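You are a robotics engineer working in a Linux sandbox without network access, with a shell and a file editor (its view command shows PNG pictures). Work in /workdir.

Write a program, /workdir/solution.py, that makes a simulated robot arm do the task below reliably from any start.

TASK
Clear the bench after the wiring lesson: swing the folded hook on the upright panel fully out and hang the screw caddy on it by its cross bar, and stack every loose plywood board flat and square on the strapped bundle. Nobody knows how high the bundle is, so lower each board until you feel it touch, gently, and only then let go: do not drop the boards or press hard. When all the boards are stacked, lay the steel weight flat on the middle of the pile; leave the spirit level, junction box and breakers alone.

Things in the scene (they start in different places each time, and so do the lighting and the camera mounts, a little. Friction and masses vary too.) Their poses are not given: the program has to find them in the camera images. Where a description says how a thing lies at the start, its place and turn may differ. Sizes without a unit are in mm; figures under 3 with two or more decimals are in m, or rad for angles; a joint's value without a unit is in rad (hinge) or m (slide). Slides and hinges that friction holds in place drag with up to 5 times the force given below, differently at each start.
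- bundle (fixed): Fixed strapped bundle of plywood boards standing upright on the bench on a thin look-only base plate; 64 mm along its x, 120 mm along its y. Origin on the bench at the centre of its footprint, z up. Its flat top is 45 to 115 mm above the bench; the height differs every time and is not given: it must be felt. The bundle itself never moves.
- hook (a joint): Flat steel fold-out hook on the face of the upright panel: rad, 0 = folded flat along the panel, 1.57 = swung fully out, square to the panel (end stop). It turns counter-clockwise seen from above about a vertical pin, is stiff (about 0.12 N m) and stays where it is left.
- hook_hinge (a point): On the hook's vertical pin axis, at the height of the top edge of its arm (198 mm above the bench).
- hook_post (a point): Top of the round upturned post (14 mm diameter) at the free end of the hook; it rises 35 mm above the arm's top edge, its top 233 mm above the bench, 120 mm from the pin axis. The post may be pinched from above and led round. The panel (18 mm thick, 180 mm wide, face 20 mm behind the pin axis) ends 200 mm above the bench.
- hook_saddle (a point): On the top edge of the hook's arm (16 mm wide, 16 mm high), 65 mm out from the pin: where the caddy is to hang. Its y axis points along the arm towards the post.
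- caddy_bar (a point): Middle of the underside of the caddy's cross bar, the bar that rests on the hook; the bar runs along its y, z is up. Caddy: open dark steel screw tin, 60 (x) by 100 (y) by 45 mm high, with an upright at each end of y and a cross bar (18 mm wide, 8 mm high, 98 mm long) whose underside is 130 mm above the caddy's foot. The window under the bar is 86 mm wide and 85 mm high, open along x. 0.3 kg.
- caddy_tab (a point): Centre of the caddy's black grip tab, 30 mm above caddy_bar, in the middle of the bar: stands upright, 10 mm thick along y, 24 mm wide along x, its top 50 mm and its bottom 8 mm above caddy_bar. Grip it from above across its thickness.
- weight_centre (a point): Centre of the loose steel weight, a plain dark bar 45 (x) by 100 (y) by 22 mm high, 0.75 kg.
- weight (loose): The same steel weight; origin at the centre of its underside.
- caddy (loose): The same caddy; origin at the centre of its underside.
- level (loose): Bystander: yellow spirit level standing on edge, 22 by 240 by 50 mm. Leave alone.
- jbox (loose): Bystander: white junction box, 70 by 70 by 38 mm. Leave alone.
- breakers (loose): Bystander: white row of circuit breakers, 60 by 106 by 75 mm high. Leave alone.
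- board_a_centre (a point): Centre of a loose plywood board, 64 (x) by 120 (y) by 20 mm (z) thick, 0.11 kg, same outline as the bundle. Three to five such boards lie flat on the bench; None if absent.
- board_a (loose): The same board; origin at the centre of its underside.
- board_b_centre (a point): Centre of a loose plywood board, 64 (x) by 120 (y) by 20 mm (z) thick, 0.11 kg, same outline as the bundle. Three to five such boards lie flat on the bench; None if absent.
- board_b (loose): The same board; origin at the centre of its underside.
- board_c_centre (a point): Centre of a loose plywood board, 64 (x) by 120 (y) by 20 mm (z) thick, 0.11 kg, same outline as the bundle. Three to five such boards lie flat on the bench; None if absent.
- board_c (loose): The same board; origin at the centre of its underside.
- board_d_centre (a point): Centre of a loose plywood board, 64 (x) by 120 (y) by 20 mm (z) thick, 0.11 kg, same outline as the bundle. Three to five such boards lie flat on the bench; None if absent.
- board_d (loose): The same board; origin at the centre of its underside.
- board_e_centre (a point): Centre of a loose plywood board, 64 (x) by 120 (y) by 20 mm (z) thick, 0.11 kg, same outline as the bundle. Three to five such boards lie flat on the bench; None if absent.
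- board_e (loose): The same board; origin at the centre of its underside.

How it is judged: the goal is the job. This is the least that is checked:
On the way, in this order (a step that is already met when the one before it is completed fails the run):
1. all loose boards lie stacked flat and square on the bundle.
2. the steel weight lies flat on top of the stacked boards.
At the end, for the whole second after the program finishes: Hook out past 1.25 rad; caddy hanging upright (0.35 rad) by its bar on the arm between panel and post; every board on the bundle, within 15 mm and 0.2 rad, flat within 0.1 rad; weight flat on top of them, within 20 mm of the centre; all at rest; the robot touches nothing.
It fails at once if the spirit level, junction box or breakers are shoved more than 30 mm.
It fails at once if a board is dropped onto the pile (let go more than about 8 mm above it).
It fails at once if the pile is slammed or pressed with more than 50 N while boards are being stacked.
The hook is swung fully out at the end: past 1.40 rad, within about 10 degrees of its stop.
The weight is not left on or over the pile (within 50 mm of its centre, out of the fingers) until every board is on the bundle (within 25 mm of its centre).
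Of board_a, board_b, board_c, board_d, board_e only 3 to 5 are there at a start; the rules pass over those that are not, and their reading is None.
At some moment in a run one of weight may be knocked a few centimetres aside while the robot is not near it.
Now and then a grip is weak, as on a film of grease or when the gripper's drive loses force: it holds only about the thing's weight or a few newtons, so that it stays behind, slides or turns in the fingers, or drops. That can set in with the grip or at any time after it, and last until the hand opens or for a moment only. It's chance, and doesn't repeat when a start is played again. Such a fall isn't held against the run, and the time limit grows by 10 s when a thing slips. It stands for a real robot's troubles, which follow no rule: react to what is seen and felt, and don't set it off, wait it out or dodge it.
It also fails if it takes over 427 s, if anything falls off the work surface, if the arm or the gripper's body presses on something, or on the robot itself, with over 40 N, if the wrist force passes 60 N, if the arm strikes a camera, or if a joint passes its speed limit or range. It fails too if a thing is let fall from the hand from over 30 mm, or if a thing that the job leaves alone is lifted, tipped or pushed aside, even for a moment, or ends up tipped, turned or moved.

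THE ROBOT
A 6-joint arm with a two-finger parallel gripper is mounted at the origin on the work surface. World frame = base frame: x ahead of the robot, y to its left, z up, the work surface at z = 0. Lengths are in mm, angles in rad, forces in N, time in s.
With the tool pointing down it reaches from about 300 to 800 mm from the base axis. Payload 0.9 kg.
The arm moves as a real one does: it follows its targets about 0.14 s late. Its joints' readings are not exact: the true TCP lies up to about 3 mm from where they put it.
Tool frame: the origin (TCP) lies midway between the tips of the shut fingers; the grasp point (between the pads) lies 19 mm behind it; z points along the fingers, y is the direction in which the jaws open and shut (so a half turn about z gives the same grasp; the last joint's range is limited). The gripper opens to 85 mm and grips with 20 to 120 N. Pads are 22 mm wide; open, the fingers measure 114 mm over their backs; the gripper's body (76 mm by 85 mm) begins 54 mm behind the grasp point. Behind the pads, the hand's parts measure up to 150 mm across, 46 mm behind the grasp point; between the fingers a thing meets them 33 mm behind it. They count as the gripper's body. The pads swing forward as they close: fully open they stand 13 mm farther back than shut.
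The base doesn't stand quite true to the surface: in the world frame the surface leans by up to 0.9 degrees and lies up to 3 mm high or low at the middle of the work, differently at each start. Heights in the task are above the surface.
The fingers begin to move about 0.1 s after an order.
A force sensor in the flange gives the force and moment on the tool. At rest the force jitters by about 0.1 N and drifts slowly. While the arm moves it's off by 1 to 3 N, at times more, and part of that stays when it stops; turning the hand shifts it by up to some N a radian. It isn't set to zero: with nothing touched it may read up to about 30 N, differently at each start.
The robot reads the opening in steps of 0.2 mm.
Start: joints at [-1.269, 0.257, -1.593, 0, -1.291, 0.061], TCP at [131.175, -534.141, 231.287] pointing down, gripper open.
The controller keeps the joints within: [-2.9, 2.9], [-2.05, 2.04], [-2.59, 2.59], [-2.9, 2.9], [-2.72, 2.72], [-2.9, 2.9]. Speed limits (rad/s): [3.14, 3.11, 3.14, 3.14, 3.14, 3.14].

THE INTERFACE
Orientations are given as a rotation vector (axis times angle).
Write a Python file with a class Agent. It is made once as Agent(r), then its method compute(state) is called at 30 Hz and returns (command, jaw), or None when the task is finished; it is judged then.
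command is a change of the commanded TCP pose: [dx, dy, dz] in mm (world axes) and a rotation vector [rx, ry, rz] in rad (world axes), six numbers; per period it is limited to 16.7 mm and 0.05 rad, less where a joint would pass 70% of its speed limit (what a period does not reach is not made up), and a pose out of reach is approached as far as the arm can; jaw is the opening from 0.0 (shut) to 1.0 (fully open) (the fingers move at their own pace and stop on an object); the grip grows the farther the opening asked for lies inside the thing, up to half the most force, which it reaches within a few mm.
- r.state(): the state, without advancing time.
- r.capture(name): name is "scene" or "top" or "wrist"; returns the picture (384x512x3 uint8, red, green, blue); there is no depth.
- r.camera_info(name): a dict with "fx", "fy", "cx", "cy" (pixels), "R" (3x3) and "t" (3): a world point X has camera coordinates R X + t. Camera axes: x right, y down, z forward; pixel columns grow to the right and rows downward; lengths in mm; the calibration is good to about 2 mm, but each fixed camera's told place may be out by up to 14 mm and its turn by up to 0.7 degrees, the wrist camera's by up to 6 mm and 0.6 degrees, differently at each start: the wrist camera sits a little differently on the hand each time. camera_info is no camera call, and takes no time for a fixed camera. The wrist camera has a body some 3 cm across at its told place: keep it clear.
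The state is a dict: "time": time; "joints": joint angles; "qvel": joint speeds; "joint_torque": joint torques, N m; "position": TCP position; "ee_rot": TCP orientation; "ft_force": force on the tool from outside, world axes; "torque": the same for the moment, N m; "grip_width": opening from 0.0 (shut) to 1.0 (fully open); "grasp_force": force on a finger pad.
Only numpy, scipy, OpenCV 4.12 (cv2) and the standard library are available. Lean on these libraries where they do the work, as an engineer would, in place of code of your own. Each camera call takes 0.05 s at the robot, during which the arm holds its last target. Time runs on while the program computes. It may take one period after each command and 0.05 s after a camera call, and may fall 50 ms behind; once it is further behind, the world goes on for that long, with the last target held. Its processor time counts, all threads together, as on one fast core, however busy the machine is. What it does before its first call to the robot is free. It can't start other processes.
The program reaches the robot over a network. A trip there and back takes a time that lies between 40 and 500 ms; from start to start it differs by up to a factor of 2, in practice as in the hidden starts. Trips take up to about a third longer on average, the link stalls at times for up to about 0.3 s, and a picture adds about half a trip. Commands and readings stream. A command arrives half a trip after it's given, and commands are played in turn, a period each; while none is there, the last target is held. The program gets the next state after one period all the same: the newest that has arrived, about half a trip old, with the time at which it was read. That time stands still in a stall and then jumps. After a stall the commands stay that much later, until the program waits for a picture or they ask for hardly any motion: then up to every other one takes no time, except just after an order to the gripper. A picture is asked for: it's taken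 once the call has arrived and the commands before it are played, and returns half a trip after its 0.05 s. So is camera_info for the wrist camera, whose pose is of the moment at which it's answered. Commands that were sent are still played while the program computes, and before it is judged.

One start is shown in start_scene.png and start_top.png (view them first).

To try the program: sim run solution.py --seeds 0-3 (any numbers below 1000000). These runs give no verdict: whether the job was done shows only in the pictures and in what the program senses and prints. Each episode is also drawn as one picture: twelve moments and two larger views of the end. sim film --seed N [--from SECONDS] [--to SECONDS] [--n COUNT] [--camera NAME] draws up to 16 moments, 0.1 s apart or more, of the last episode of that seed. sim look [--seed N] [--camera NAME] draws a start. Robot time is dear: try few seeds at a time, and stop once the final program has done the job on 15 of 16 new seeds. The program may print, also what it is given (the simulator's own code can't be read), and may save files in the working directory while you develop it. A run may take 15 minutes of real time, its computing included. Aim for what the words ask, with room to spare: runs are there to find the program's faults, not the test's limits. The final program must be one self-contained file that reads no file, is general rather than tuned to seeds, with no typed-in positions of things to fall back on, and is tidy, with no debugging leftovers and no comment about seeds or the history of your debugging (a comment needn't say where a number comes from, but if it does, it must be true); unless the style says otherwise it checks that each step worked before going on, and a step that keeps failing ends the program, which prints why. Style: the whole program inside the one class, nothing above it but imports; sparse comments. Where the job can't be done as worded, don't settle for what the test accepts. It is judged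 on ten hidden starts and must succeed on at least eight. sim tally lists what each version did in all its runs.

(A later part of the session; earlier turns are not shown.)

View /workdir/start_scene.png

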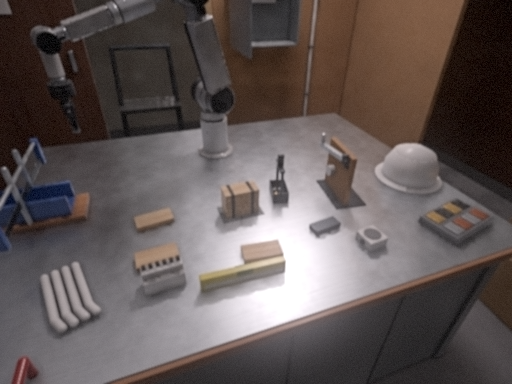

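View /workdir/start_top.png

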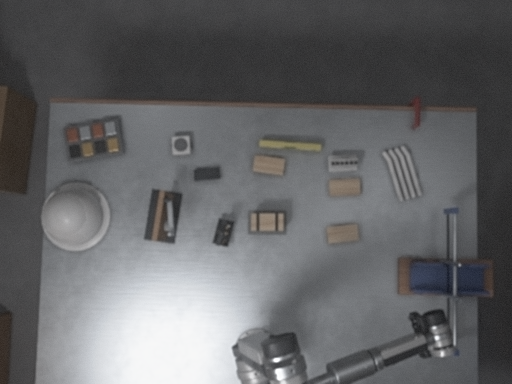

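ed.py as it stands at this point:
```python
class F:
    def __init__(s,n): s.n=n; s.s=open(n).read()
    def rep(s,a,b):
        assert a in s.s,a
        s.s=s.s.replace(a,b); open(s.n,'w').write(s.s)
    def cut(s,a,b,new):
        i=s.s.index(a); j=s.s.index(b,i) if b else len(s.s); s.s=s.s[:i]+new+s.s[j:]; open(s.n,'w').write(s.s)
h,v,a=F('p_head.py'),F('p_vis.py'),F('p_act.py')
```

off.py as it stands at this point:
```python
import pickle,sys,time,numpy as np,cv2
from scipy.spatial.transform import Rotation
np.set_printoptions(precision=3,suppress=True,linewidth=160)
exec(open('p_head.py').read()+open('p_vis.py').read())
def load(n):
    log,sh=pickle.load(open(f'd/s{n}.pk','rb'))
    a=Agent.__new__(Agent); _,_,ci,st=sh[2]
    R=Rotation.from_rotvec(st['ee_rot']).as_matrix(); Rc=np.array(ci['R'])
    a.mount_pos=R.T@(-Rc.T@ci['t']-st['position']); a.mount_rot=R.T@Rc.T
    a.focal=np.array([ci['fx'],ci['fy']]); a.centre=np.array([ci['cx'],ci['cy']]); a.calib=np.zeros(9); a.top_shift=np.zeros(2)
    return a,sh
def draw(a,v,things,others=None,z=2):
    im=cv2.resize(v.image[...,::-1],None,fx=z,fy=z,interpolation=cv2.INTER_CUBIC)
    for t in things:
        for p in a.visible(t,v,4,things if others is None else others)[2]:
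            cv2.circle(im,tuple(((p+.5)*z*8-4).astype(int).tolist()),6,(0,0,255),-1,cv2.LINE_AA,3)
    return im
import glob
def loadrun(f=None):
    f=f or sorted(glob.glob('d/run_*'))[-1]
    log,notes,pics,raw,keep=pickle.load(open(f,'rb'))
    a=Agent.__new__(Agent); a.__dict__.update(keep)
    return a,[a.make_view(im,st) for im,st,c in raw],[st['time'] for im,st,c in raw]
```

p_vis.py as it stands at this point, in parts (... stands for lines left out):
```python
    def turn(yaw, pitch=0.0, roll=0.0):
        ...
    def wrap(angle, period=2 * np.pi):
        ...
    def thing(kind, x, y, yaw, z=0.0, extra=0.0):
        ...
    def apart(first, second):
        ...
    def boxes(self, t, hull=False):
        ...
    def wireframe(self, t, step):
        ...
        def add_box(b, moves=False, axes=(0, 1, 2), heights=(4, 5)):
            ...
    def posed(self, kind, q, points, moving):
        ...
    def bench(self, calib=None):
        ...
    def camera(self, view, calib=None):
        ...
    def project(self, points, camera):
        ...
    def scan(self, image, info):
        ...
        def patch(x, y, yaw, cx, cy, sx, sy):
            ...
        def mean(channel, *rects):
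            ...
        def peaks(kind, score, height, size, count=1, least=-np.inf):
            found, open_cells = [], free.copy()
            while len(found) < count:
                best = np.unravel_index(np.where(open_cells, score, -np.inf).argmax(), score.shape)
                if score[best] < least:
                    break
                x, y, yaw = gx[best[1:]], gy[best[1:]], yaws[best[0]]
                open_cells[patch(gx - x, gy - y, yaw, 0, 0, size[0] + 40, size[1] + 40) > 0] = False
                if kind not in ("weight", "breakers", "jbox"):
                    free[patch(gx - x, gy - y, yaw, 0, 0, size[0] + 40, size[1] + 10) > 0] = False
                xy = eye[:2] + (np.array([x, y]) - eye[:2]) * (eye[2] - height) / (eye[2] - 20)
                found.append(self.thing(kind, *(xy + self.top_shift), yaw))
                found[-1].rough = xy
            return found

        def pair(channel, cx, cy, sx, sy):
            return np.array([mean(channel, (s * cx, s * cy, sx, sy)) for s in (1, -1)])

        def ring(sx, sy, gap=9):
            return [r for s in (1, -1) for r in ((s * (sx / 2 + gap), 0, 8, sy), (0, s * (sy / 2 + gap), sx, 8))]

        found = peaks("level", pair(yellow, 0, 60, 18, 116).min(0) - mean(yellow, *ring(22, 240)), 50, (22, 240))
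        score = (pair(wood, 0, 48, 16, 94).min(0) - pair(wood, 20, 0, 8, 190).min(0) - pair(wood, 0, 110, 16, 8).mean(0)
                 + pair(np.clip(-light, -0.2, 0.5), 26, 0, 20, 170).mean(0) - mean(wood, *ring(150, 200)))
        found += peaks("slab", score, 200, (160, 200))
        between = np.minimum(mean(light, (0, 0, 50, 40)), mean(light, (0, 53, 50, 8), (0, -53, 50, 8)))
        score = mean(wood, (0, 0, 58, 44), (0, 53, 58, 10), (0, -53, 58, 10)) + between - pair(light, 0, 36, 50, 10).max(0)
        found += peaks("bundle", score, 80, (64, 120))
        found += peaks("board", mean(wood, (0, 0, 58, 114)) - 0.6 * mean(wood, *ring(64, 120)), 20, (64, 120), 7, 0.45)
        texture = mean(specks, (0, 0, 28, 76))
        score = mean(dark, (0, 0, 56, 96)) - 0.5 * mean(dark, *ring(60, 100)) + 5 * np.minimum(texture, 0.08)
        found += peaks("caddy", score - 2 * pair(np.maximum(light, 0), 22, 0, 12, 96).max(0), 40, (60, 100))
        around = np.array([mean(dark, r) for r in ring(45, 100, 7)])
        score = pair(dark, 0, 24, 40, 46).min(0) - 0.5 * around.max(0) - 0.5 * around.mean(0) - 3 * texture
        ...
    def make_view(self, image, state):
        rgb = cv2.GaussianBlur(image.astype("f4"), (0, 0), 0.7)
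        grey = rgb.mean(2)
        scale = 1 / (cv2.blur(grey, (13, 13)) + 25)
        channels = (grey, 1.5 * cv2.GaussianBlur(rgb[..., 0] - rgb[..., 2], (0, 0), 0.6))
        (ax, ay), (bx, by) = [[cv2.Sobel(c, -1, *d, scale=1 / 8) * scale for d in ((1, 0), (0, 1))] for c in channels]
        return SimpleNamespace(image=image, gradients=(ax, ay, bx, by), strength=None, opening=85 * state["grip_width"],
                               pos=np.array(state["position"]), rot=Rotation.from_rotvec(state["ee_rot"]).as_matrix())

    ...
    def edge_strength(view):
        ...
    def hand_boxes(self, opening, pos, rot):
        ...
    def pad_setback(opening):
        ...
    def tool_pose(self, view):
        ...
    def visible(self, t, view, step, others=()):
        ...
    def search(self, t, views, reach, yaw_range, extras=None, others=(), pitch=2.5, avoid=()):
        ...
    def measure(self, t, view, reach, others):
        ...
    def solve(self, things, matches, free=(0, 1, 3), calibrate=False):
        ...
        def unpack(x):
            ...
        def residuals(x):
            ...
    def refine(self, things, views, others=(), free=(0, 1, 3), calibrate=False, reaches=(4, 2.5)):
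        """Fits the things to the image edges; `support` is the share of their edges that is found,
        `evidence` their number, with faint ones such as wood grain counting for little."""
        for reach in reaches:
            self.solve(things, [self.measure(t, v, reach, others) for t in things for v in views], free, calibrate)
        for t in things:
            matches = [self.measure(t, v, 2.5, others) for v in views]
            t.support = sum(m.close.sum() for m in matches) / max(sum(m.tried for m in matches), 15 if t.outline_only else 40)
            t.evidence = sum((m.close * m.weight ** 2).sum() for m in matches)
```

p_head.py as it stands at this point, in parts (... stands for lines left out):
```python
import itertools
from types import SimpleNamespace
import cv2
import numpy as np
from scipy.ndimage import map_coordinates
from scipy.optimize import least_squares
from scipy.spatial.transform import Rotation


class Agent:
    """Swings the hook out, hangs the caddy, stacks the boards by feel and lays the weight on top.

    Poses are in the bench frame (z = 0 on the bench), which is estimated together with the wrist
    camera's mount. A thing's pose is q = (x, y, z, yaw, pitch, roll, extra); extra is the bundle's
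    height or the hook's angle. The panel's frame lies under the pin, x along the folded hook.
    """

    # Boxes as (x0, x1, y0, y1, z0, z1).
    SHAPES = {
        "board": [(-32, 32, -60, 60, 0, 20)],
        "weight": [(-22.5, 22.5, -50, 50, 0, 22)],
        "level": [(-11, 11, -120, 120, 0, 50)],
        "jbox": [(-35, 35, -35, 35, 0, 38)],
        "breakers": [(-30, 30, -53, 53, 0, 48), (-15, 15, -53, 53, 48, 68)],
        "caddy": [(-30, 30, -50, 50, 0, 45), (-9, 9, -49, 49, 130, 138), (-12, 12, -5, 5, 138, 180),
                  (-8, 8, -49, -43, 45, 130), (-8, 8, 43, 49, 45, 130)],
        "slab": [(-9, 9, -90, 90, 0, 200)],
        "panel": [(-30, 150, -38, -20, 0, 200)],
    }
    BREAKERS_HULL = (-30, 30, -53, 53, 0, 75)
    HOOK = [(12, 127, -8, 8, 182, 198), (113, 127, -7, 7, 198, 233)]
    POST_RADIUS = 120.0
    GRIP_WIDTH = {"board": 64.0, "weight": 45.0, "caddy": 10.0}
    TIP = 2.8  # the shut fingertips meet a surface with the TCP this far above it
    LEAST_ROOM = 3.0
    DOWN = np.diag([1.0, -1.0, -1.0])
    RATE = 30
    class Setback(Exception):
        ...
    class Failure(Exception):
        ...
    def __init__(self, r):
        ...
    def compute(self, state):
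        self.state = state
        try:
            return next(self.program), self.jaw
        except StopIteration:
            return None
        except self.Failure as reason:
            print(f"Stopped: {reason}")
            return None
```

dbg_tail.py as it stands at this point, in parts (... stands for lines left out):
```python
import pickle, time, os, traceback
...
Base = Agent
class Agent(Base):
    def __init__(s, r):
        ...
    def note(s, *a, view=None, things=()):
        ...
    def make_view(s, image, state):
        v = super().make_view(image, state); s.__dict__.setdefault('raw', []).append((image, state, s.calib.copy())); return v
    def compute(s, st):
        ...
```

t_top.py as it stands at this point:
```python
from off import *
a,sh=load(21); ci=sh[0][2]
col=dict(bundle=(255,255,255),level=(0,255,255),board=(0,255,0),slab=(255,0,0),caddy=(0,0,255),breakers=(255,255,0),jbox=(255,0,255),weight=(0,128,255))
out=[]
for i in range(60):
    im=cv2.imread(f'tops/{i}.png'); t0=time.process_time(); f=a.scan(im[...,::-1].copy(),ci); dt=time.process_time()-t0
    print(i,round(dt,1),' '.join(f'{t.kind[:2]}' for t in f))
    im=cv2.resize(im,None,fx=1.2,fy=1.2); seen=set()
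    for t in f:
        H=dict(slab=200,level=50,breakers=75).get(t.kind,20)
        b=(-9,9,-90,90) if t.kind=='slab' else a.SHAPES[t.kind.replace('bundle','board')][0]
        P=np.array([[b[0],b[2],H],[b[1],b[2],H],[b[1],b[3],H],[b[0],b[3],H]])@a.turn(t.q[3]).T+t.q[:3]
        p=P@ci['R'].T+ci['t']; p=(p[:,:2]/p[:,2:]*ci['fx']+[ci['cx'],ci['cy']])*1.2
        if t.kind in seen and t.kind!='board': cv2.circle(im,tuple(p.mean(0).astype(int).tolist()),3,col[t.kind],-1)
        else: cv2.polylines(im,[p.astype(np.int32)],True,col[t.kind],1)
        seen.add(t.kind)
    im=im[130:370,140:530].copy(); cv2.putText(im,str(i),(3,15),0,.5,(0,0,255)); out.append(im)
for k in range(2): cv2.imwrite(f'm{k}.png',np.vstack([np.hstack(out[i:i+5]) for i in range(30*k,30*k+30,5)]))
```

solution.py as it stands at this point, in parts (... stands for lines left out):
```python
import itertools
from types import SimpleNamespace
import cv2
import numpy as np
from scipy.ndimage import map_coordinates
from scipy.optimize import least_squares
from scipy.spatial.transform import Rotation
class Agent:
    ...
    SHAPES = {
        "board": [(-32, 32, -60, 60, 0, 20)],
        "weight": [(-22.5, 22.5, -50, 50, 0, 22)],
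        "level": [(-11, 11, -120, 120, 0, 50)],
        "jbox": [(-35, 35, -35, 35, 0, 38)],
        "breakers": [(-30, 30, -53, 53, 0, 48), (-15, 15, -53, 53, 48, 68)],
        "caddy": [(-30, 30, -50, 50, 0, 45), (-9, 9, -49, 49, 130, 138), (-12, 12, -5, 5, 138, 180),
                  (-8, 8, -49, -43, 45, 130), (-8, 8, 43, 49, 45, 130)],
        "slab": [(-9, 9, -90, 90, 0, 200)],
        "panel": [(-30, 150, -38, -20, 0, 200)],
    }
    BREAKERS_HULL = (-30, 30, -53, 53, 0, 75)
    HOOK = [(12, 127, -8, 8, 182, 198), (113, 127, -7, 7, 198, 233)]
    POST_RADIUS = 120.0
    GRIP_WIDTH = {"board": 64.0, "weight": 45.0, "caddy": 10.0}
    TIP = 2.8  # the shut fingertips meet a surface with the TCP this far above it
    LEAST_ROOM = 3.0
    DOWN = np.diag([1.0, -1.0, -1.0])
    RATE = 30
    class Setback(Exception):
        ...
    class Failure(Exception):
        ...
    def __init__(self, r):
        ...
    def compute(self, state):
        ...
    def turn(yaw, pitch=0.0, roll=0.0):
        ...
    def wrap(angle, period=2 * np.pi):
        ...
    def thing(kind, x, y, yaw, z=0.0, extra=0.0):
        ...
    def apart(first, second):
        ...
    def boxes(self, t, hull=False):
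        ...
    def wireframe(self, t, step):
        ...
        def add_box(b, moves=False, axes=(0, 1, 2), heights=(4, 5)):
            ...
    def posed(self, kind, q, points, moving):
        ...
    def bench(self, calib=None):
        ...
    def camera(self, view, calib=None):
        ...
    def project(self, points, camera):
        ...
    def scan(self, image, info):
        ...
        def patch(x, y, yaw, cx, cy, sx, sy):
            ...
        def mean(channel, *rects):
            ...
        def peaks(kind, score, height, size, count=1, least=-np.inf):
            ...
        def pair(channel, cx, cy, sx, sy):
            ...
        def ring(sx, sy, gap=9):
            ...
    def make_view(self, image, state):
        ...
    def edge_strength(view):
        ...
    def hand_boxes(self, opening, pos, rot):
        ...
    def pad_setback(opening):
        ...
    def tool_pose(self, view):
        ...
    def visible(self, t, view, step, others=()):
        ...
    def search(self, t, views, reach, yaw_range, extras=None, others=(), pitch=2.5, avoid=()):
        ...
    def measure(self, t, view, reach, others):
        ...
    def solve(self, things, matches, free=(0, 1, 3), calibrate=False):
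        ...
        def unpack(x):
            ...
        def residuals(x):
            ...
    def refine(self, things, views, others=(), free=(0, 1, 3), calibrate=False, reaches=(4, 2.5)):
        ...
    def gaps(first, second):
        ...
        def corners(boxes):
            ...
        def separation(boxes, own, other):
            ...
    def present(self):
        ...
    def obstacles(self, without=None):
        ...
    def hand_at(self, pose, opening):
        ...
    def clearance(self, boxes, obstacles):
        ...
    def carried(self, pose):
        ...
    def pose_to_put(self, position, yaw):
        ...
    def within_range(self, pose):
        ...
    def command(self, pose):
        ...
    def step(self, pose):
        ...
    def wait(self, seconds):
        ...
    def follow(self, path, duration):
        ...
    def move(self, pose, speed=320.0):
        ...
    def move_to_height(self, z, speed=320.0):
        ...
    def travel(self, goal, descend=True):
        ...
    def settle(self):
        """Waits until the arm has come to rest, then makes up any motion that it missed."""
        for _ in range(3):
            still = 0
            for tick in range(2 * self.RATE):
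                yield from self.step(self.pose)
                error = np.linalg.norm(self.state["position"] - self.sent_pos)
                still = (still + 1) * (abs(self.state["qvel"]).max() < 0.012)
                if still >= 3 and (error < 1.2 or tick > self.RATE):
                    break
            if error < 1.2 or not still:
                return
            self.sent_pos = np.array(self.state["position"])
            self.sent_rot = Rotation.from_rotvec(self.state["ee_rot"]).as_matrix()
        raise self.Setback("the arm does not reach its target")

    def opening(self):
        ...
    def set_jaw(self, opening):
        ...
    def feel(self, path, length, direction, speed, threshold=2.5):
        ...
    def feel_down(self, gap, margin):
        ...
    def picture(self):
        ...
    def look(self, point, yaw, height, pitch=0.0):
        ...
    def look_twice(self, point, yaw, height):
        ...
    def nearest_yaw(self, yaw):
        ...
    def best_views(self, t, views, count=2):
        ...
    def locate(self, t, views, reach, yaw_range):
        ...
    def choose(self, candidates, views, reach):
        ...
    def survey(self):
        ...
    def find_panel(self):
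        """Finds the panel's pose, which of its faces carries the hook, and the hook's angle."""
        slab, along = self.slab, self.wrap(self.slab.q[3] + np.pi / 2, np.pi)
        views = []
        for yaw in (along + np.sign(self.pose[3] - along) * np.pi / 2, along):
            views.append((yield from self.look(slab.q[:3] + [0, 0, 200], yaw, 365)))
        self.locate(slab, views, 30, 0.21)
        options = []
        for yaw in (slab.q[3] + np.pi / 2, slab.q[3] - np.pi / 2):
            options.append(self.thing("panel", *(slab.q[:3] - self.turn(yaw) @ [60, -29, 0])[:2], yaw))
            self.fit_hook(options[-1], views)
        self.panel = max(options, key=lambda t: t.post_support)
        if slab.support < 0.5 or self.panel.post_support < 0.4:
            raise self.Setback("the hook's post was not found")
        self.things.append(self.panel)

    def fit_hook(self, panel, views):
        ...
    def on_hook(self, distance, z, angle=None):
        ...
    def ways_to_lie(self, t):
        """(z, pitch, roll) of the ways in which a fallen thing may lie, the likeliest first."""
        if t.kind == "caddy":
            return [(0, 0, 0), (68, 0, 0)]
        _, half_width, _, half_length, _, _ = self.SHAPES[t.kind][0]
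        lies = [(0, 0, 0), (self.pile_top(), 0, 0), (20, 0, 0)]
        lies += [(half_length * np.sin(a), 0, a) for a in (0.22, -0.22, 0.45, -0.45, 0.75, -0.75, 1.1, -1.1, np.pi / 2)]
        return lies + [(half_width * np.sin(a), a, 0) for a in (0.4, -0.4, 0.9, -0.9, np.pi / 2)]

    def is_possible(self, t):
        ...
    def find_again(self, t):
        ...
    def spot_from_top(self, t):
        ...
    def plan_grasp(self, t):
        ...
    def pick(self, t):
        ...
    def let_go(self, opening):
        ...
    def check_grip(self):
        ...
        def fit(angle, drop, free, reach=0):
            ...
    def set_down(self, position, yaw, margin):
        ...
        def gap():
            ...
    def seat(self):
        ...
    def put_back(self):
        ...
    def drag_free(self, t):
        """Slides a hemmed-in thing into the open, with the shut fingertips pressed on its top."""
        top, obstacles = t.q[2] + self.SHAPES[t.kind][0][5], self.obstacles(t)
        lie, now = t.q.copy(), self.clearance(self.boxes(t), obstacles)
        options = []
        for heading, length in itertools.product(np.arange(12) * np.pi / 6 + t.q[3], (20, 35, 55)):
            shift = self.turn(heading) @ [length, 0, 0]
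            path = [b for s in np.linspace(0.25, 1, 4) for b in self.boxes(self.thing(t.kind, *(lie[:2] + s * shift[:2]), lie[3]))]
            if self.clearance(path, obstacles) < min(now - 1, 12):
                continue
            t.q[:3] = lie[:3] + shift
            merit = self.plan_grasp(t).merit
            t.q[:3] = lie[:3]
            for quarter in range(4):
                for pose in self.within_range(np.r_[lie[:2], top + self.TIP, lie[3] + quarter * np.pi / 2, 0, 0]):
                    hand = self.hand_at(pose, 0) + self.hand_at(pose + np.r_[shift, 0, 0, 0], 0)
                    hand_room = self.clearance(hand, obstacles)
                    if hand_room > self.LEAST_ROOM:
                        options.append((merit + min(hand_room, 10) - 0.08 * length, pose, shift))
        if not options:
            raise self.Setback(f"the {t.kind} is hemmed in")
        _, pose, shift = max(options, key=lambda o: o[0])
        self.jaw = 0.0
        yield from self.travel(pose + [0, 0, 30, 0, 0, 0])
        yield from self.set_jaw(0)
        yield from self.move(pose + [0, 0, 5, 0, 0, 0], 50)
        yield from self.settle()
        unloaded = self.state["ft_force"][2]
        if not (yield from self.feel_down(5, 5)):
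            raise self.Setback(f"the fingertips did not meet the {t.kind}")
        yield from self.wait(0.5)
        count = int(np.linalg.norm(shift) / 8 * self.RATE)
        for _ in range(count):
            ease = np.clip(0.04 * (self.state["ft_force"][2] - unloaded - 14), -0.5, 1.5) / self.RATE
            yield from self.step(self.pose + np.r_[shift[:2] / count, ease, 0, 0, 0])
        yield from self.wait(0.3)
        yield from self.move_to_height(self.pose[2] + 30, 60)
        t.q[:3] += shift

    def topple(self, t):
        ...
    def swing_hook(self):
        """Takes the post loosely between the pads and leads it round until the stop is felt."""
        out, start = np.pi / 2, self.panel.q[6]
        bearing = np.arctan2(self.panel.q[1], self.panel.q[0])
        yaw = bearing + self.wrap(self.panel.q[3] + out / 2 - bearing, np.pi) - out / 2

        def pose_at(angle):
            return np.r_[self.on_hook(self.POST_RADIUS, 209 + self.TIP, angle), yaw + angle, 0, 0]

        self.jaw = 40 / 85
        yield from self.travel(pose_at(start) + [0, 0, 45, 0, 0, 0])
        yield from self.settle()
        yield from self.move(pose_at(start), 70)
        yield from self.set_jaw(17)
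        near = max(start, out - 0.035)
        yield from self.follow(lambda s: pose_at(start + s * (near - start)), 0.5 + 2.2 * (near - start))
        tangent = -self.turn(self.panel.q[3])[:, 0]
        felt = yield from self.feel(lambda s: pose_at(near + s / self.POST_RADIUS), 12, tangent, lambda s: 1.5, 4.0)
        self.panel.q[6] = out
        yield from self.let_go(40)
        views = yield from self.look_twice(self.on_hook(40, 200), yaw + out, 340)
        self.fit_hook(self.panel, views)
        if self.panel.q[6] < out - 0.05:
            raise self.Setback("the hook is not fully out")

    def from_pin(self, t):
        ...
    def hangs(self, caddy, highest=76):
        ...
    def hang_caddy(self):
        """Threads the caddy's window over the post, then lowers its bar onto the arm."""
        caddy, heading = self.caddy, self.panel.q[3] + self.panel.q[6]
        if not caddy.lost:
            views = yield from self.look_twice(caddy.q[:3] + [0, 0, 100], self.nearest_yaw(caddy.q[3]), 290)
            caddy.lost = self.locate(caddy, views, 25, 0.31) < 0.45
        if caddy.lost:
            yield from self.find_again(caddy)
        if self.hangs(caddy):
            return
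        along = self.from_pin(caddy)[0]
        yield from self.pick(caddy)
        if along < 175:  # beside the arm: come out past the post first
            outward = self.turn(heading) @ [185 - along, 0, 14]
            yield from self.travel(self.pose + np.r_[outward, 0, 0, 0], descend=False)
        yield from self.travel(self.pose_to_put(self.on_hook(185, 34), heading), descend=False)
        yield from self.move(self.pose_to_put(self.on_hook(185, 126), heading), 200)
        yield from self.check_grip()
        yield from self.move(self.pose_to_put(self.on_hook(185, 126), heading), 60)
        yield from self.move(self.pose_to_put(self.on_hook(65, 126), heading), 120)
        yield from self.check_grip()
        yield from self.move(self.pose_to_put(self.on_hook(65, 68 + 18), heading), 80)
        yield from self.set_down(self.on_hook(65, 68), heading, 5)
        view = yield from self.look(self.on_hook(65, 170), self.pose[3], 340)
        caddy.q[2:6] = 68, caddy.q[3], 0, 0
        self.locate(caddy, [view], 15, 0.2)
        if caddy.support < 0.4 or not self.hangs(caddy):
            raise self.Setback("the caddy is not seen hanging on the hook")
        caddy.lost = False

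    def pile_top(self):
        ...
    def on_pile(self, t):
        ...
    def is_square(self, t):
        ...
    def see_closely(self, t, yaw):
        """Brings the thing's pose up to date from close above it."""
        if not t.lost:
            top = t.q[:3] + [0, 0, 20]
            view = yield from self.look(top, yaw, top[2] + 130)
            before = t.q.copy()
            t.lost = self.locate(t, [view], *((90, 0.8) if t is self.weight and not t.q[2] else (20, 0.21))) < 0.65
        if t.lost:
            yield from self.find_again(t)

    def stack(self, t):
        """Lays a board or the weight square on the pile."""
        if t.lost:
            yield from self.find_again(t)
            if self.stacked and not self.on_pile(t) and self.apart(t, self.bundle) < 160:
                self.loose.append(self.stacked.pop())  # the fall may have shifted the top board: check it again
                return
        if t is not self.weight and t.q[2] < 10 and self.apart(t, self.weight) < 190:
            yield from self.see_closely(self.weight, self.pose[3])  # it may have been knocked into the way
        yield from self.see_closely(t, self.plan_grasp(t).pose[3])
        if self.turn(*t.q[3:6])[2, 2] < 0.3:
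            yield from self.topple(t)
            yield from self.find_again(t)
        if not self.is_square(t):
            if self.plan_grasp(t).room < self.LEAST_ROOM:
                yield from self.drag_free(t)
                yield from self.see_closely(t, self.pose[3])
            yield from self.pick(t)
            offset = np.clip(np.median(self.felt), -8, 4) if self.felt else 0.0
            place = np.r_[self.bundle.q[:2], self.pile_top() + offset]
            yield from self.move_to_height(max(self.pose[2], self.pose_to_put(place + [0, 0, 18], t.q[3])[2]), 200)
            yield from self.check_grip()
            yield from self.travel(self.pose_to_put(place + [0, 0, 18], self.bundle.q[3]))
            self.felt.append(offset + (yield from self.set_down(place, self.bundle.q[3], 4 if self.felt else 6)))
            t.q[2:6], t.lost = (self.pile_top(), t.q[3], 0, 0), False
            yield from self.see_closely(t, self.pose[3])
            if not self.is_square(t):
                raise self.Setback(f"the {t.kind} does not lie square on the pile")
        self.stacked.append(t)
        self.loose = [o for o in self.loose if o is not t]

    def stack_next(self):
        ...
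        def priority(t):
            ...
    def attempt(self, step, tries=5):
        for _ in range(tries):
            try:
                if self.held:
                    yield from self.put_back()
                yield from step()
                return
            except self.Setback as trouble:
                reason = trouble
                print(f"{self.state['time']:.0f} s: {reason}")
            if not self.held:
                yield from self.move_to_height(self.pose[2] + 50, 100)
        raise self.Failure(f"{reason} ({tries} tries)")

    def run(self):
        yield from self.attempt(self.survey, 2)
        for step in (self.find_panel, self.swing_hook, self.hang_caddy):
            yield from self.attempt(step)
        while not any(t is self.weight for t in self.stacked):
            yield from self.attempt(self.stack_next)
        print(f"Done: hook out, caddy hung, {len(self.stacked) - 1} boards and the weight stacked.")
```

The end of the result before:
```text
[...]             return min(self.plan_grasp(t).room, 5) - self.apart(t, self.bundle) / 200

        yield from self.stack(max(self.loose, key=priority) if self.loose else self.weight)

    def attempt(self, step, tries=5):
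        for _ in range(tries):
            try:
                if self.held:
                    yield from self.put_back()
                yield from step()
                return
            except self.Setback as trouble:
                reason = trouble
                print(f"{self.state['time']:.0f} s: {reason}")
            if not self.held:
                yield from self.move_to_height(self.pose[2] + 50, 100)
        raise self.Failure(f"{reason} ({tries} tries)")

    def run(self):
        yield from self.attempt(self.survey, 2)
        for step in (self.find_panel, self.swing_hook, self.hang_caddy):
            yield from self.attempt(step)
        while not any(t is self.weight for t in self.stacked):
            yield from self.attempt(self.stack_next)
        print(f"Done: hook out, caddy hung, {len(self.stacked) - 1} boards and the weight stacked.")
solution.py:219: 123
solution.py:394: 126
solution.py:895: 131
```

```bash
cd /workdir; python3 - <<'E'
from ed import *
a.rep("            return [(0, 0, 0), (68, 0, 0)]","            return [(0, 0, 0), (68, 0, 0), (11, 0, 0.22), (11, 0, -0.22), (11, 0.38, 0), (11, -0.38, 0)]")
a.rep("self.panel.post_support < 0.4","self.panel.post_support < 0.3")
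a.rep("        felt = yield from self.feel(lambda s: pose_at","        yield from self.feel(lambda s: pose_at"); a.rep("self.note('stop', felt, ","self.note('stop', ")
a.rep("            before = t.q.copy()\n",""); a.rep("t.q - before, ","")
a.rep("""            t.lost = self.locate(t, [view], *((90, 0.8) if t is self.weight and not t.q[2] else (20, 0.21))) < 0.65
""","""            reach, yaw_range = (90, 0.8) if t is self.weight and t.q[2] < 10 else (20, 0.21)
            t.lost = self.locate(t, [view], reach, yaw_range) < 0.65
""")
a.rep("""                error = np.linalg.norm(self.state["position"] - self.sent_pos)
""","""                rot = Rotation.from_rotvec(self.state["ee_rot"]).as_matrix()
                error = max(np.linalg.norm(self.state["position"] - self.sent_pos), 100 * abs(rot - self.sent_rot).max())
""".replace("error = max(np.linalg.norm(self.state[\"position\"] - self.sent_pos), 100","pos = np.array(self.state[\"position\"])\n                error = max(np.linalg.norm(pos - self.sent_pos), 100"))
a.rep("""            self.sent_pos = np.array(self.state["position"])
            self.sent_rot = Rotation.from_rotvec(self.state["ee_rot"]).as_matrix()
""","""            self.sent_pos, self.sent_rot = pos, rot
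""")
a.rep("""            path = [b for s in np.linspace(0.25, 1, 4) for b in self.boxes(self.thing(t.kind, *(lie[:2] + s * shift[:2]), lie[3]))]
""","""            path = [self.boxes(self.thing(t.kind, *(lie[:2] + s * shift[:2]), lie[3]))[0] for s in (0.25, 0.5, 0.75, 1)]
""")
v.rep("""            t.support = sum(m.close.sum() for m in matches) / max(sum(m.tried for m in matches), 15 if t.outline_only else 40)
""","""            tried = max(sum(m.tried for m in matches), 15 if t.outline_only else 40)
            t.support = sum(m.close.sum() for m in matches) / tried
""")
v.rep("""        score = (pair(wood, 0, 48, 16, 94).min(0) - pair(wood, 20, 0, 8, 190).min(0) - pair(wood, 0, 110, 16, 8).mean(0)
                 + pair(np.clip(-light, -0.2, 0.5), 26, 0, 20, 170).mean(0) - mean(wood, *ring(150, 200)))
""","""        score = (pair(wood, 0, 48, 16, 94).min(0) - pair(wood, 20, 0, 8, 190).min(0)
                 - pair(wood, 0, 110, 16, 8).mean(0) - mean(wood, *ring(150, 200))
                 + pair(np.clip(-light, -0.2, 0.5), 26, 0, 20, 170).mean(0))
""")
v.rep("""        score = mean(wood, (0, 0, 58, 44), (0, 53, 58, 10), (0, -53, 58, 10)) + between - pair(light, 0, 36, 50, 10).max(0)
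""","""        straps = between - pair(light, 0, 36, 50, 10).max(0)
        score = mean(wood, (0, 0, 58, 44), (0, 53, 58, 10), (0, -53, 58, 10)) + straps
""")
v.rep("SimpleNamespace(image=image, gradients","SimpleNamespace(gradients")
a.rep("""        self.stacked.append(t)
""","""        self.stacked.append(t)
        self.report(f"{t.kind} on the pile, {self.apart(t, self.bundle):.1f} mm off centre")
""")
a.rep("""                print(f"{self.state['time']:.0f} s: {reason}")""","""                self.report(reason)""")
a.rep("""            raise self.Setback("the hook is not fully out")
""","""            raise self.Setback("the hook is not fully out")
        self.report(f"hook out at {self.panel.q[6]:.2f} rad")
""")
a.rep("""        caddy.lost = False
""","""        caddy.lost = False
        self.report(f"caddy hung {self.from_pin(caddy)[0]:.0f} mm from the pin")
""")
a.rep("""        print(f"Done: hook out, caddy hung, {len(self.stacked) - 1} boards and the weight stacked.")""","""        self.report(f"done: hook out, caddy hung, {len(self.stacked) - 1} boards and the weight stacked")""")
h.rep("""            print(f"Stopped: {reason}")
            return None
""","""            self.report(f"stopped: {reason}")
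            return None

    def report(self, message):
        print(f"{self.state['time']:.0f} s: {message}")
""")
h.rep("the panel's frame","the panel's frame") if 0 else None
h.rep("x along the folded hook.\n","x along the folded hook;\n    the slab is the panel alone, before it is known which face carries the hook.\n")
d=F('dbg_tail.py'); d.rep("v = super().make_view(image, state);","v = super().make_view(image, state); v.image = image;")
E
for s in $(seq 60 119); do f=$(sim look --seed $s --camera top | awk '{print $2}'); mv $f tops/$s.png; done
cat > t_sc.py <<'E'
import off,sys,cv2,numpy as np
from off import *
exec(open('p_head.py').read()+open('p_vis.py').read().replace("found[-1].rough = xy","found[-1].sc = score[best]").replace("7, 0.45)","7, 0.2)"))
a0,sh=load(21); a=Agent.__new__(Agent); a.__dict__.update(a0.__dict__)
for i in range(int(sys.argv[1]),120,4):
    f=a.scan(cv2.imread(f'tops/{i}.png')[...,::-1].copy(),sh[0][2])
    g=lambda k:[t for t in f if t.kind==k][0].q[:2].round()
    print(i,'n',sum(t.kind=='board' and t.sc>.75 for t in f),[(round(float(t.sc),2),t.q[:2].round().tolist()) for t in f if t.kind=='board' and t.sc<.8],*[g(k) for k in('bundle','slab','caddy','weight','level')])
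E
for i in 0 1 2 3; do python3 t_sc.py $i > o$i.txt & done; wait; cat o[0-3].txt | sort -n
```

```text
0 n 5 [(0.39, [526.0, -80.0]), (0.36, [542.0, 56.0])] [518.  -7.] [565. 382.] [510. 159.] [734.  96.] [813. -71.]
1 n 5 [(0.36, [598.0, -268.0]), (0.36, [522.0, -56.0])] [514.  13.] [557. 429.] [455. 198.] [706. 140.] [ 810. -102.]
2 n 4 [(0.35, [514.0, 60.0]), (0.34, [482.0, -72.0]), (0.33, [370.0, -516.0])] [506.  -7.] [590. 408.] [455. 190.] [714. 148.] [ 810. -114.]
3 n 3 [(0.36, [514.0, -104.0]), (0.31, [810.0, -212.0]), (0.31, [510.0, 32.0]), (0.29, [490.0, 356.0])] [510. -34.] [590. 346.] [451. 159.] [738. 112.] [ 810. -110.]
4 n 3 [(0.38, [526.0, 84.0]), (0.36, [490.0, -48.0]), (0.32, [778.0, -76.0]), (0.31, [410.0, 440.0])] [518.  16.] [514. 433.] [526. 151.] [710. 172.] [ 829. -173.]
5 n 5 [(0.43, [514.0, -68.0]), (0.38, [542.0, 76.0])] [537.   9.] [561. 433.] [514. 167.] [714. 148.] [ 829. -130.]
6 n 3 [(0.35, [554.0, -40.0]), (0.32, [566.0, 96.0]), (0.3, [378.0, -528.0]), (0.28, [786.0, 52.0])] [560.  28.] [539. 491.] [423. 186.] [690. 152.] [790. -47.]
7 n 5 [(0.34, [530.0, 60.0]), (0.32, [450.0, 408.0])] [522.  -7.] [554. 404.] [423. 155.] [682. 128.] [ 821. -153.]
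8 n 5 [(0.36, [502.0, 96.0]), (0.33, [510.0, -40.0])] [502.  28.] [579. 433.] [443. 202.] [734. 152.] [806. -98.]
9 n 3 [(0.37, [538.0, -84.0]), (0.34, [522.0, 52.0]), (0.33, [390.0, -544.0]), (0.31, [826.0, -28.0])] [533. -15.] [528. 462.] [419. 202.] [666. 136.] [ 833. -110.]
10 n 3 [(0.48, [378.0, -528.0]), (0.35, [522.0, -56.0]), (0.34, [550.0, 80.0]), (0.31, [854.0, -24.0])] [537.  13.] [601. 408.] [490. 182.] [762. 124.] [ 849. -110.]
11 n 4 [(0.34, [514.0, 40.0]), (0.34, [434.0, 400.0]), (0.31, [478.0, -92.0])] [491. -22.] [535. 397.] [423. 226.] [682.  84.] [825. -90.]
12 n 3 [(0.36, [510.0, 88.0]), (0.34, [490.0, -48.0]), (0.32, [434.0, 496.0]), (0.31, [374.0, -520.0])] [502.  20.] [535. 484.] [470. 234.] [662. 196.] [837. -59.]
13 n 4 [(0.38, [530.0, -64.0]), (0.31, [390.0, -544.0]), (0.31, [542.0, 72.0])] [537.   5.] [587. 408.] [443. 206.] [726. 128.] [ 810. -110.]
14 n 5 [(0.4, [382.0, -532.0]), (0.34, [570.0, 60.0])] [580.  -7.] [590. 455.] [518. 155.] [690. 208.] [ 845. -130.]
15 n 5 [(0.34, [486.0, 80.0]), (0.33, [486.0, 436.0])] [475.  13.] [590. 411.] [534. 246.] [686. 156.] [ 849. -169.]
16 n 4 [(0.36, [498.0, -148.0]), (0.36, [506.0, -12.0]), (0.34, [742.0, -88.0])] [498. -77.] [525. 400.] [423. 179.] [662. 120.] [ 758. -141.]
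17 n 5 [(0.35, [526.0, -104.0]), (0.33, [810.0, -264.0])] [537. -34.] [576. 397.] [447. 186.] [738.  96.] [ 810. -134.]
18 n 5 [(0.41, [450.0, -72.0]), (0.36, [390.0, -544.0])] [487. -11.] [587. 364.] [510. 206.] [746. 120.] [ 845. -118.]
19 n 5 [(0.34, [514.0, 88.0]), (0.33, [478.0, 476.0])] [506.  20.] [579. 437.] [462. 202.] [714. 160.] [802. -98.]
20 n 3 [(0.42, [382.0, -532.0]), (0.37, [786.0, -28.0]), (0.36, [526.0, 88.0]), (0.33, [538.0, -48.0])] [522.  20.] [543. 473.] [435. 238.] [694. 220.] [806. -67.]
21 n 4 [(0.36, [482.0, -104.0]), (0.35, [378.0, -528.0]), (0.35, [458.0, 444.0])] [491. -34.] [557. 437.] [387. 270.] [702. 176.] [ 778. -118.]
22 n 5 [(0.43, [430.0, -112.0]), (0.34, [442.0, 36.0])] [448. -30.] [572. 444.] [498. 202.] [698. 132.] [802. -86.]
23 n 4 [(0.36, [390.0, -544.0]), (0.35, [554.0, 64.0]), (0.33, [514.0, 408.0])] [545.  -3.] [612. 400.] [462. 190.] [726. 132.] [817. -90.]
24 n 5 [(0.44, [486.0, -72.0]), (0.42, [634.0, -132.0])] [494.  16.] [576. 360.] [407. 210.] [710.  96.] [790. -98.]
25 n 5 [(0.49, [398.0, -556.0]), (0.32, [518.0, -96.0])] [514. -26.] [510. 462.] [455. 210.] [718. 188.] [ 790. -110.]
26 n 5 [(0.43, [538.0, -92.0]), (0.33, [514.0, 44.0])] [522. -22.] [576. 386.] [466. 194.] [718. 104.] [ 794. -114.]
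27 n 4 [(0.34, [534.0, -64.0]), (0.34, [390.0, -540.0]), (0.33, [454.0, 432.0])] [568.   9.] [557. 397.] [455. 111.] [746.  60.] [ 778. -145.]
28 n 4 [(0.34, [538.0, 60.0]), (0.33, [502.0, -72.0]), (0.29, [446.0, 428.0])] [514.  -3.] [550. 418.] [427. 198.] [714. 116.] [ 790. -130.]
29 n 5 [(0.42, [462.0, -96.0]), (0.36, [438.0, -256.0])] [494. -30.] [495. 378.] [486. 151.] [686. 144.] [ 813. -165.]
30 n 5 [(0.38, [482.0, 56.0]), (0.35, [494.0, -80.0])] [487. -11.] [517. 444.] [427. 214.] [650. 164.] [829. -43.]
31 n 4 [(0.33, [526.0, 60.0]), (0.33, [522.0, -76.0]), (0.31, [382.0, 388.0])] [522.  -7.] [488. 386.] [482. 214.] [690. 136.] [754. -55.]
32 n 5 [(0.48, [398.0, -556.0]), (0.41, [506.0, -72.0])] [514.  -3.] [601. 400.] [435. 210.] [726. 204.] [802. -94.]
33 n 3 [(0.39, [754.0, -24.0]), (0.34, [514.0, 28.0]), (0.32, [494.0, -108.0]), (0.3, [390.0, -544.0])] [506. -38.] [576. 455.] [494. 210.] [730. 156.] [ 798. -118.]
34 n 4 [(0.36, [450.0, 60.0]), (0.32, [378.0, -528.0]), (0.31, [482.0, 416.0])] [452.  -7.] [583. 400.] [518. 147.] [714. 200.] [ 810. -102.]
35 n 4 [(0.37, [474.0, 364.0]), (0.31, [478.0, 48.0]), (0.31, [526.0, -80.0])] [502. -15.] [572. 364.] [427. 171.] [674. 156.] [ 806. -153.]
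36 n 3 [(0.4, [378.0, -528.0]), (0.39, [498.0, -72.0]), (0.35, [510.0, 76.0]), (0.28, [486.0, 436.0])] [506.   9.] [587. 400.] [494. 175.] [730. 196.] [849. -94.]
37 n 5 [(0.49, [758.0, -52.0]), (0.39, [742.0, -112.0])] [514. -22.] [539. 455.] [427. 214.] [722.  92.] [ 774. -157.]
38 n 5 [(0.38, [502.0, -168.0]), (0.37, [506.0, -16.0])] [510. -81.] [557. 404.] [514. 179.] [750.  92.] [ 833. -138.]
39 n 3 [(0.36, [390.0, -544.0]), (0.35, [506.0, 88.0]), (0.32, [474.0, 408.0]), (0.32, [506.0, -48.0])] [506.  20.] [572. 408.] [506. 266.] [730. 112.] [ 786. -102.]
40 n 4 [(0.39, [730.0, -80.0]), (0.35, [482.0, -104.0]), (0.34, [526.0, 48.0])] [518. -19.] [546. 375.] [455. 179.] [682. 140.] [ 770. -157.]
41 n 4 [(0.34, [542.0, 72.0]), (0.33, [434.0, 432.0]), (0.33, [390.0, -544.0])] [549.   5.] [539. 397.] [490. 167.] [742. 140.] [ 802. -122.]
42 n 5 [(0.42, [378.0, -528.0]), (0.37, [454.0, -248.0])] [545.   9.] [619. 444.] [462. 238.] [730. 144.] [821. -82.]
43 n 4 [(0.46, [498.0, -68.0]), (0.43, [394.0, -272.0]), (0.35, [458.0, 64.0])] [467.  -3.] [568. 386.] [466. 254.] [738. 156.] [ 829. -138.]
44 n 5 [(0.45, [586.0, -276.0]), (0.33, [474.0, 44.0])] [487. -22.] [572. 397.] [459. 182.] [710. 116.] [ 810. -126.]
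45 n 4 [(0.78, [646.0, -32.0]), (0.34, [506.0, 48.0]), (0.33, [518.0, -88.0]), (0.32, [466.0, 384.0])] [510. -19.] [568. 364.] [482. 198.] [686. 148.] [ 790. -157.]
46 n 4 [(0.48, [738.0, -32.0]), (0.48, [398.0, -556.0]), (0.34, [582.0, -172.0])] [595. -77.] [521. 473.] [447. 155.] [710. 168.] [ 794. -114.]
47 n 4 [(0.36, [398.0, -556.0]), (0.36, [566.0, -28.0]), (0.34, [626.0, -236.0])] [572.  40.] [517. 397.] [466. 163.] [730. 164.] [ 861. -145.]
48 n 4 [(0.37, [486.0, -112.0]), (0.34, [482.0, 24.0]), (0.28, [454.0, 372.0])] [487. -42.] [557. 360.] [459. 119.] [686. 148.] [ 817. -149.]
49 n 4 [(0.43, [442.0, -72.0]), (0.36, [798.0, -72.0]), (0.32, [450.0, 76.0])] [452.   9.] [539. 444.] [447. 155.] [698. 152.] [ 821. -161.]
50 n 3 [(0.36, [526.0, 80.0]), (0.33, [558.0, -52.0]), (0.3, [466.0, 468.0]), (0.29, [378.0, -528.0])] [533.  13.] [568. 459.] [470. 210.] [674. 172.] [ 817. -102.]
51 n 4 [(0.41, [798.0, -32.0]), (0.4, [790.0, -88.0]), (0.35, [542.0, 52.0])] [533. -15.] [565. 375.] [451. 254.] [718. 104.] [ 817. -130.]
52 n 3 [(0.37, [490.0, 60.0]), (0.34, [454.0, -72.0]), (0.32, [438.0, 392.0]), (0.31, [374.0, -520.0])] [467.  -3.] [546. 371.] [506. 238.] [662. 192.] [ 817. -102.]
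53 n 4 [(0.56, [390.0, -544.0]), (0.36, [498.0, 84.0]), (0.34, [434.0, 468.0])] [506.  16.] [535. 459.] [470. 246.] [694. 152.] [806. -90.]
54 n 5 [(0.45, [398.0, -556.0]), (0.33, [418.0, 420.0])] [514.  -7.] [521. 415.] [466. 167.] [758. 100.] [ 813. -118.]
55 n 5 [(0.37, [390.0, -544.0]), (0.36, [546.0, -60.0])] [549.   9.] [608. 422.] [462. 198.] [730. 156.] [ 821. -110.]
56 n 5 [(0.53, [498.0, -100.0]), (0.46, [398.0, -556.0])] [498. -26.] [579. 415.] [391. 230.] [718. 148.] [ 837. -114.]
57 n 4 [(0.4, [434.0, -276.0]), (0.37, [526.0, -96.0]), (0.35, [530.0, 40.0])] [526. -26.] [565. 356.] [482. 147.] [674. 128.] [ 778. -169.]
58 n 4 [(0.44, [762.0, -84.0]), (0.33, [478.0, -80.0]), (0.32, [498.0, 56.0])] [487. -11.] [554. 331.] [435. 186.] [646. 132.] [ 794. -149.]
59 n 3 [(0.35, [406.0, 408.0]), (0.34, [510.0, -44.0]), (0.34, [526.0, 92.0]), (0.33, [786.0, -248.0])] [518.  24.] [514. 375.] [447. 179.] [722. 144.] [ 790. -138.]
60 n 5 [(0.39, [594.0, -264.0]), (0.36, [514.0, 48.0])] [522. -19.] [605. 440.] [482. 179.] [742. 148.] [ 825. -110.]
61 n 4 [(0.41, [450.0, -80.0]), (0.33, [474.0, 468.0]), (0.32, [454.0, 72.0])] [460.   5.] [576. 429.] [431. 167.] [666. 164.] [ 806. -118.]
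62 n 4 [(0.43, [390.0, -544.0]), (0.35, [766.0, 8.0]), (0.34, [518.0, -60.0])] [529.   9.] [543. 382.] [423. 198.] [722. 196.] [813. -94.]
63 n 5 [(0.44, [390.0, -544.0]), (0.38, [522.0, -40.0])] [522.  28.] [495. 429.] [443. 238.] [670. 180.] [ 833. -114.]
64 n 5 [(0.39, [534.0, -80.0]), (0.38, [778.0, -44.0])] [533. -11.] [565. 429.] [387. 222.] [698. 188.] [ 782. -153.]
65 n 5 [(0.39, [502.0, 88.0]), (0.35, [810.0, -44.0])] [502.  20.] [634. 371.] [490. 159.] [702. 108.] [ 841. -126.]
66 n 5 [(0.36, [498.0, 396.0]), (0.35, [542.0, 44.0])] [545. -22.] [598. 386.] [470. 179.] [722. 112.] [ 825. -130.]
67 n 5 [(0.35, [534.0, -120.0]), (0.35, [582.0, -268.0])] [522. -46.] [590. 393.] [451. 179.] [690. 128.] [837. -78.]
68 n 3 [(0.38, [502.0, 32.0]), (0.34, [706.0, -40.0]), (0.31, [518.0, -104.0]), (0.3, [414.0, 364.0])] [502. -34.] [521. 353.] [415. 179.] [670. 136.] [ 762. -122.]
69 n 3 [(0.38, [726.0, 20.0]), (0.36, [522.0, 8.0]), (0.35, [534.0, -128.0]), (0.34, [382.0, -532.0])] [529. -57.] [568. 404.] [502. 171.] [722. 160.] [782. -67.]
70 n 3 [(0.34, [514.0, 76.0]), (0.34, [534.0, -60.0]), (0.33, [806.0, -20.0]), (0.29, [382.0, -532.0])] [526.   9.] [532. 415.] [486. 242.] [714. 192.] [829. -82.]
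71 n 4 [(0.34, [570.0, -304.0]), (0.33, [574.0, -440.0]), (0.26, [814.0, -244.0])] [ 572. -360.] [488. -19.] [435. 135.] [674. 160.] [ 790. -138.]
72 n 3 [(0.35, [486.0, -108.0]), (0.33, [526.0, 24.0]), (0.32, [466.0, 452.0]), (0.31, [778.0, 4.0])] [510. -42.] [568. 415.] [443. 151.] [642. 168.] [ 774. -122.]
73 n 4 [(0.35, [474.0, 368.0]), (0.34, [502.0, 28.0]), (0.33, [542.0, -104.0])] [526. -34.] [572. 367.] [451. 210.] [730. 144.] [ 849. -157.]
74 n 5 [(0.36, [538.0, -44.0]), (0.34, [406.0, 384.0])] [541.  24.] [510. 382.] [447. 226.] [654. 116.] [ 825. -126.]
75 n 3 [(0.35, [502.0, 80.0]), (0.32, [390.0, -544.0]), (0.32, [510.0, -56.0]), (0.29, [406.0, 396.0])] [502.  13.] [510. 393.] [435. 246.] [670. 180.] [ 837. -161.]
76 n 4 [(0.44, [566.0, -52.0]), (0.37, [390.0, -544.0]), (0.36, [546.0, 88.0])] [545.  20.] [532. 433.] [443. 159.] [682.  96.] [813. -63.]
77 n 5 [(0.35, [538.0, 48.0]), (0.31, [506.0, -84.0])] [533. -19.] [539. 404.] [510. 242.] [694.  92.] [ 837. -118.]
78 n 3 [(0.36, [518.0, 56.0]), (0.36, [538.0, -80.0]), (0.33, [398.0, -556.0]), (0.32, [834.0, -280.0])] [526. -11.] [590. 382.] [510. 179.] [738. 156.] [ 837. -149.]
79 n 5 [(0.46, [794.0, -44.0]), (0.31, [506.0, -96.0])] [529. -30.] [539. 411.] [419. 222.] [722. 156.] [ 825. -126.]
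80 n 5 [(0.4, [754.0, -48.0]), (0.35, [538.0, 80.0])] [537.  13.] [532. 437.] [474. 194.] [682.  96.] [ 810. -134.]
81 n 5 [(0.36, [398.0, -556.0]), (0.34, [526.0, 40.0])] [529. -26.] [572. 408.] [478. 194.] [722. 144.] [825. -86.]
82 n 3 [(0.35, [518.0, 80.0]), (0.34, [386.0, -536.0]), (0.31, [538.0, -196.0]), (0.31, [470.0, 400.0])] [526.  13.] [568. 397.] [435. 182.] [678.  84.] [ 853. -169.]
83 n 4 [(0.37, [498.0, -108.0]), (0.35, [398.0, -556.0]), (0.33, [526.0, 32.0])] [522. -34.] [565. 426.] [459. 190.] [734. 132.] [ 829. -110.]
84 n 3 [(0.47, [390.0, -544.0]), (0.34, [498.0, 448.0]), (0.33, [538.0, 84.0]), (0.3, [558.0, -52.0])] [549.  16.] [598. 411.] [482. 198.] [714. 156.] [829. -63.]
85 n 5 [(0.46, [470.0, -84.0]), (0.37, [722.0, 4.0])] [479.  -7.] [554. 382.] [443. 190.] [710. 148.] [774. -90.]
86 n 4 [(0.34, [510.0, 40.0]), (0.31, [506.0, -96.0]), (0.28, [770.0, -216.0])] [506. -26.] [572. 426.] [415. 179.] [718. 136.] [ 802. -114.]
87 n 4 [(0.51, [486.0, -40.0]), (0.44, [390.0, -544.0]), (0.32, [490.0, 104.0])] [491.  36.] [532. 418.] [538. 222.] [726. 180.] [ 806. -106.]
88 n 3 [(0.45, [390.0, -544.0]), (0.34, [514.0, 80.0]), (0.33, [522.0, -56.0]), (0.29, [426.0, 444.0])] [522.  13.] [532. 404.] [514. 206.] [686. 132.] [829. -67.]
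89 n 4 [(0.36, [486.0, -68.0]), (0.35, [522.0, 64.0]), (0.28, [834.0, -232.0])] [510.  -3.] [594. 422.] [443. 218.] [726. 108.] [ 794. -122.]
90 n 4 [(0.4, [762.0, -40.0]), (0.35, [498.0, -52.0]), (0.34, [382.0, -532.0])] [502.  16.] [568. 404.] [478. 194.] [714. 184.] [ 813. -130.]
91 n 4 [(0.37, [514.0, -80.0]), (0.33, [530.0, 56.0]), (0.31, [398.0, -556.0])] [522. -11.] [554. 356.] [466. 131.] [682. 104.] [ 817. -165.]
92 n 3 [(0.37, [382.0, -532.0]), (0.36, [518.0, -80.0]), (0.33, [526.0, 56.0]), (0.3, [486.0, -244.0])] [518. -11.] [568. 422.] [462. 202.] [690. 120.] [794. -94.]
93 n 3 [(0.35, [534.0, -64.0]), (0.33, [406.0, -272.0]), (0.33, [538.0, 72.0]), (0.32, [370.0, -516.0])] [537.   5.] [517. 429.] [459. 182.] [682. 152.] [ 770. -102.]
94 n 3 [(0.36, [486.0, -44.0]), (0.33, [522.0, 88.0]), (0.33, [750.0, -236.0]), (0.33, [466.0, 520.0])] [510.  20.] [568. 477.] [451. 175.] [694. 132.] [ 778. -110.]
95 n 5 [(0.39, [494.0, 416.0]), (0.37, [590.0, -260.0])] [526.  20.] [594. 418.] [451. 210.] [730. 164.] [ 813. -114.]
96 n 3 [(0.37, [510.0, -64.0]), (0.36, [566.0, -264.0]), (0.36, [514.0, 72.0]), (0.28, [770.0, -20.0])] [514.   5.] [572. 400.] [451. 186.] [718. 144.] [ 802. -126.]
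97 n 5 [(0.46, [390.0, -544.0]), (0.36, [434.0, -268.0])] [537.   1.] [579. 448.] [502. 242.] [710. 152.] [ 829. -122.]
98 n 4 [(0.34, [546.0, 80.0]), (0.34, [534.0, -56.0]), (0.29, [494.0, 488.0])] [537.  13.] [594. 448.] [459. 163.] [694. 192.] [ 817. -126.]
99 n 5 [(0.35, [494.0, 76.0]), (0.35, [510.0, -60.0])] [502.   9.] [587. 378.] [522. 194.] [742. 132.] [849. -90.]
100 n 5 [(0.38, [390.0, -544.0]), (0.35, [538.0, -28.0])] [549.  40.] [543. 466.] [530. 179.] [694. 180.] [813. -86.]
101 n 3 [(0.37, [522.0, 408.0]), (0.37, [558.0, 36.0]), (0.33, [558.0, -100.0]), (0.29, [830.0, -76.0])] [557. -30.] [616. 422.] [470. 167.] [730. 128.] [ 837. -157.]
102 n 5 [(0.47, [478.0, -60.0]), (0.36, [390.0, -544.0])] [494.   9.] [521. 437.] [439. 139.] [726. 132.] [802. -94.]
103 n 3 [(0.53, [398.0, -556.0]), (0.36, [542.0, -80.0]), (0.34, [470.0, 424.0]), (0.31, [518.0, 56.0])] [533. -11.] [568. 418.] [470. 214.] [738. 128.] [ 833. -118.]
104 n 5 [(0.36, [558.0, 76.0]), (0.36, [474.0, 400.0])] [533.  13.] [576. 393.] [462. 190.] [718. 160.] [810. -82.]
105 n 4 [(0.37, [522.0, -68.0]), (0.33, [526.0, 68.0]), (0.28, [846.0, -200.0])] [526.   1.] [557. 437.] [466. 218.] [666. 124.] [ 806. -102.]
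106 n 3 [(0.37, [594.0, -136.0]), (0.36, [594.0, 0.0]), (0.34, [390.0, -544.0]), (0.27, [858.0, 36.0])] [592. -65.] [495. 371.] [466. 115.] [738.  52.] [817. -59.]
107 n 4 [(0.53, [390.0, -544.0]), (0.34, [570.0, 116.0]), (0.31, [458.0, 500.0])] [568.  47.] [561. 459.] [455. 190.] [694. 176.] [786. -90.]
108 n 4 [(0.35, [442.0, 388.0]), (0.34, [522.0, 56.0]), (0.34, [502.0, -80.0])] [514. -11.] [546. 356.] [427. 186.] [706.  76.] [ 798. -177.]
109 n 3 [(0.37, [522.0, 88.0]), (0.36, [502.0, -48.0]), (0.34, [418.0, 424.0]), (0.34, [378.0, -528.0])] [506.  20.] [525. 411.] [498. 159.] [718. 192.] [ 806. -134.]
110 n 5 [(0.38, [526.0, 40.0]), (0.34, [582.0, -292.0])] [526. -26.] [583. 386.] [439. 167.] [706. 132.] [ 794. -130.]
111 n 4 [(0.37, [490.0, 48.0]), (0.36, [378.0, -528.0]), (0.33, [606.0, 388.0])] [491. -19.] [503. 386.] [431. 194.] [662. 188.] [ 774. -106.]
112 n 4 [(0.37, [390.0, -544.0]), (0.35, [490.0, -56.0]), (0.33, [470.0, 444.0])] [514.   9.] [572. 408.] [439. 250.] [742. 180.] [ 853. -138.]
113 n 4 [(0.34, [490.0, 24.0]), (0.32, [470.0, -116.0]), (0.32, [494.0, 432.0])] [491. -42.] [594. 397.] [443. 179.] [710. 128.] [ 810. -130.]
114 n 3 [(0.36, [594.0, -144.0]), (0.33, [774.0, -68.0]), (0.32, [586.0, -8.0]), (0.3, [382.0, -532.0])] [588. -73.] [554. 429.] [498. 194.] [694. 132.] [ 802. -161.]
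115 n 5 [(0.41, [398.0, -556.0]), (0.4, [538.0, -84.0])] [545.  -7.] [576. 382.] [498. 186.] [706. 188.] [ 849. -130.]
116 n 3 [(0.37, [398.0, -556.0]), (0.35, [498.0, -16.0]), (0.31, [466.0, 116.0]), (0.29, [802.0, -276.0])] [491.  51.] [601. 393.] [443. 222.] [706. 144.] [ 802. -145.]
117 n 3 [(0.43, [738.0, 0.0]), (0.36, [586.0, 36.0]), (0.34, [574.0, -100.0]), (0.31, [414.0, 460.0])] [576. -30.] [521. 422.] [474. 143.] [674. 172.] [762. -86.]
118 n 5 [(0.37, [550.0, -84.0]), (0.34, [562.0, 52.0])] [553. -15.] [557. 400.] [443. 182.] [734. 120.] [ 833. -138.]
119 n 4 [(0.36, [450.0, -284.0]), (0.35, [562.0, 48.0]), (0.34, [530.0, -84.0])] [537. -15.] [554. 408.] [435. 194.] [730. 116.] [ 813. -110.]
```

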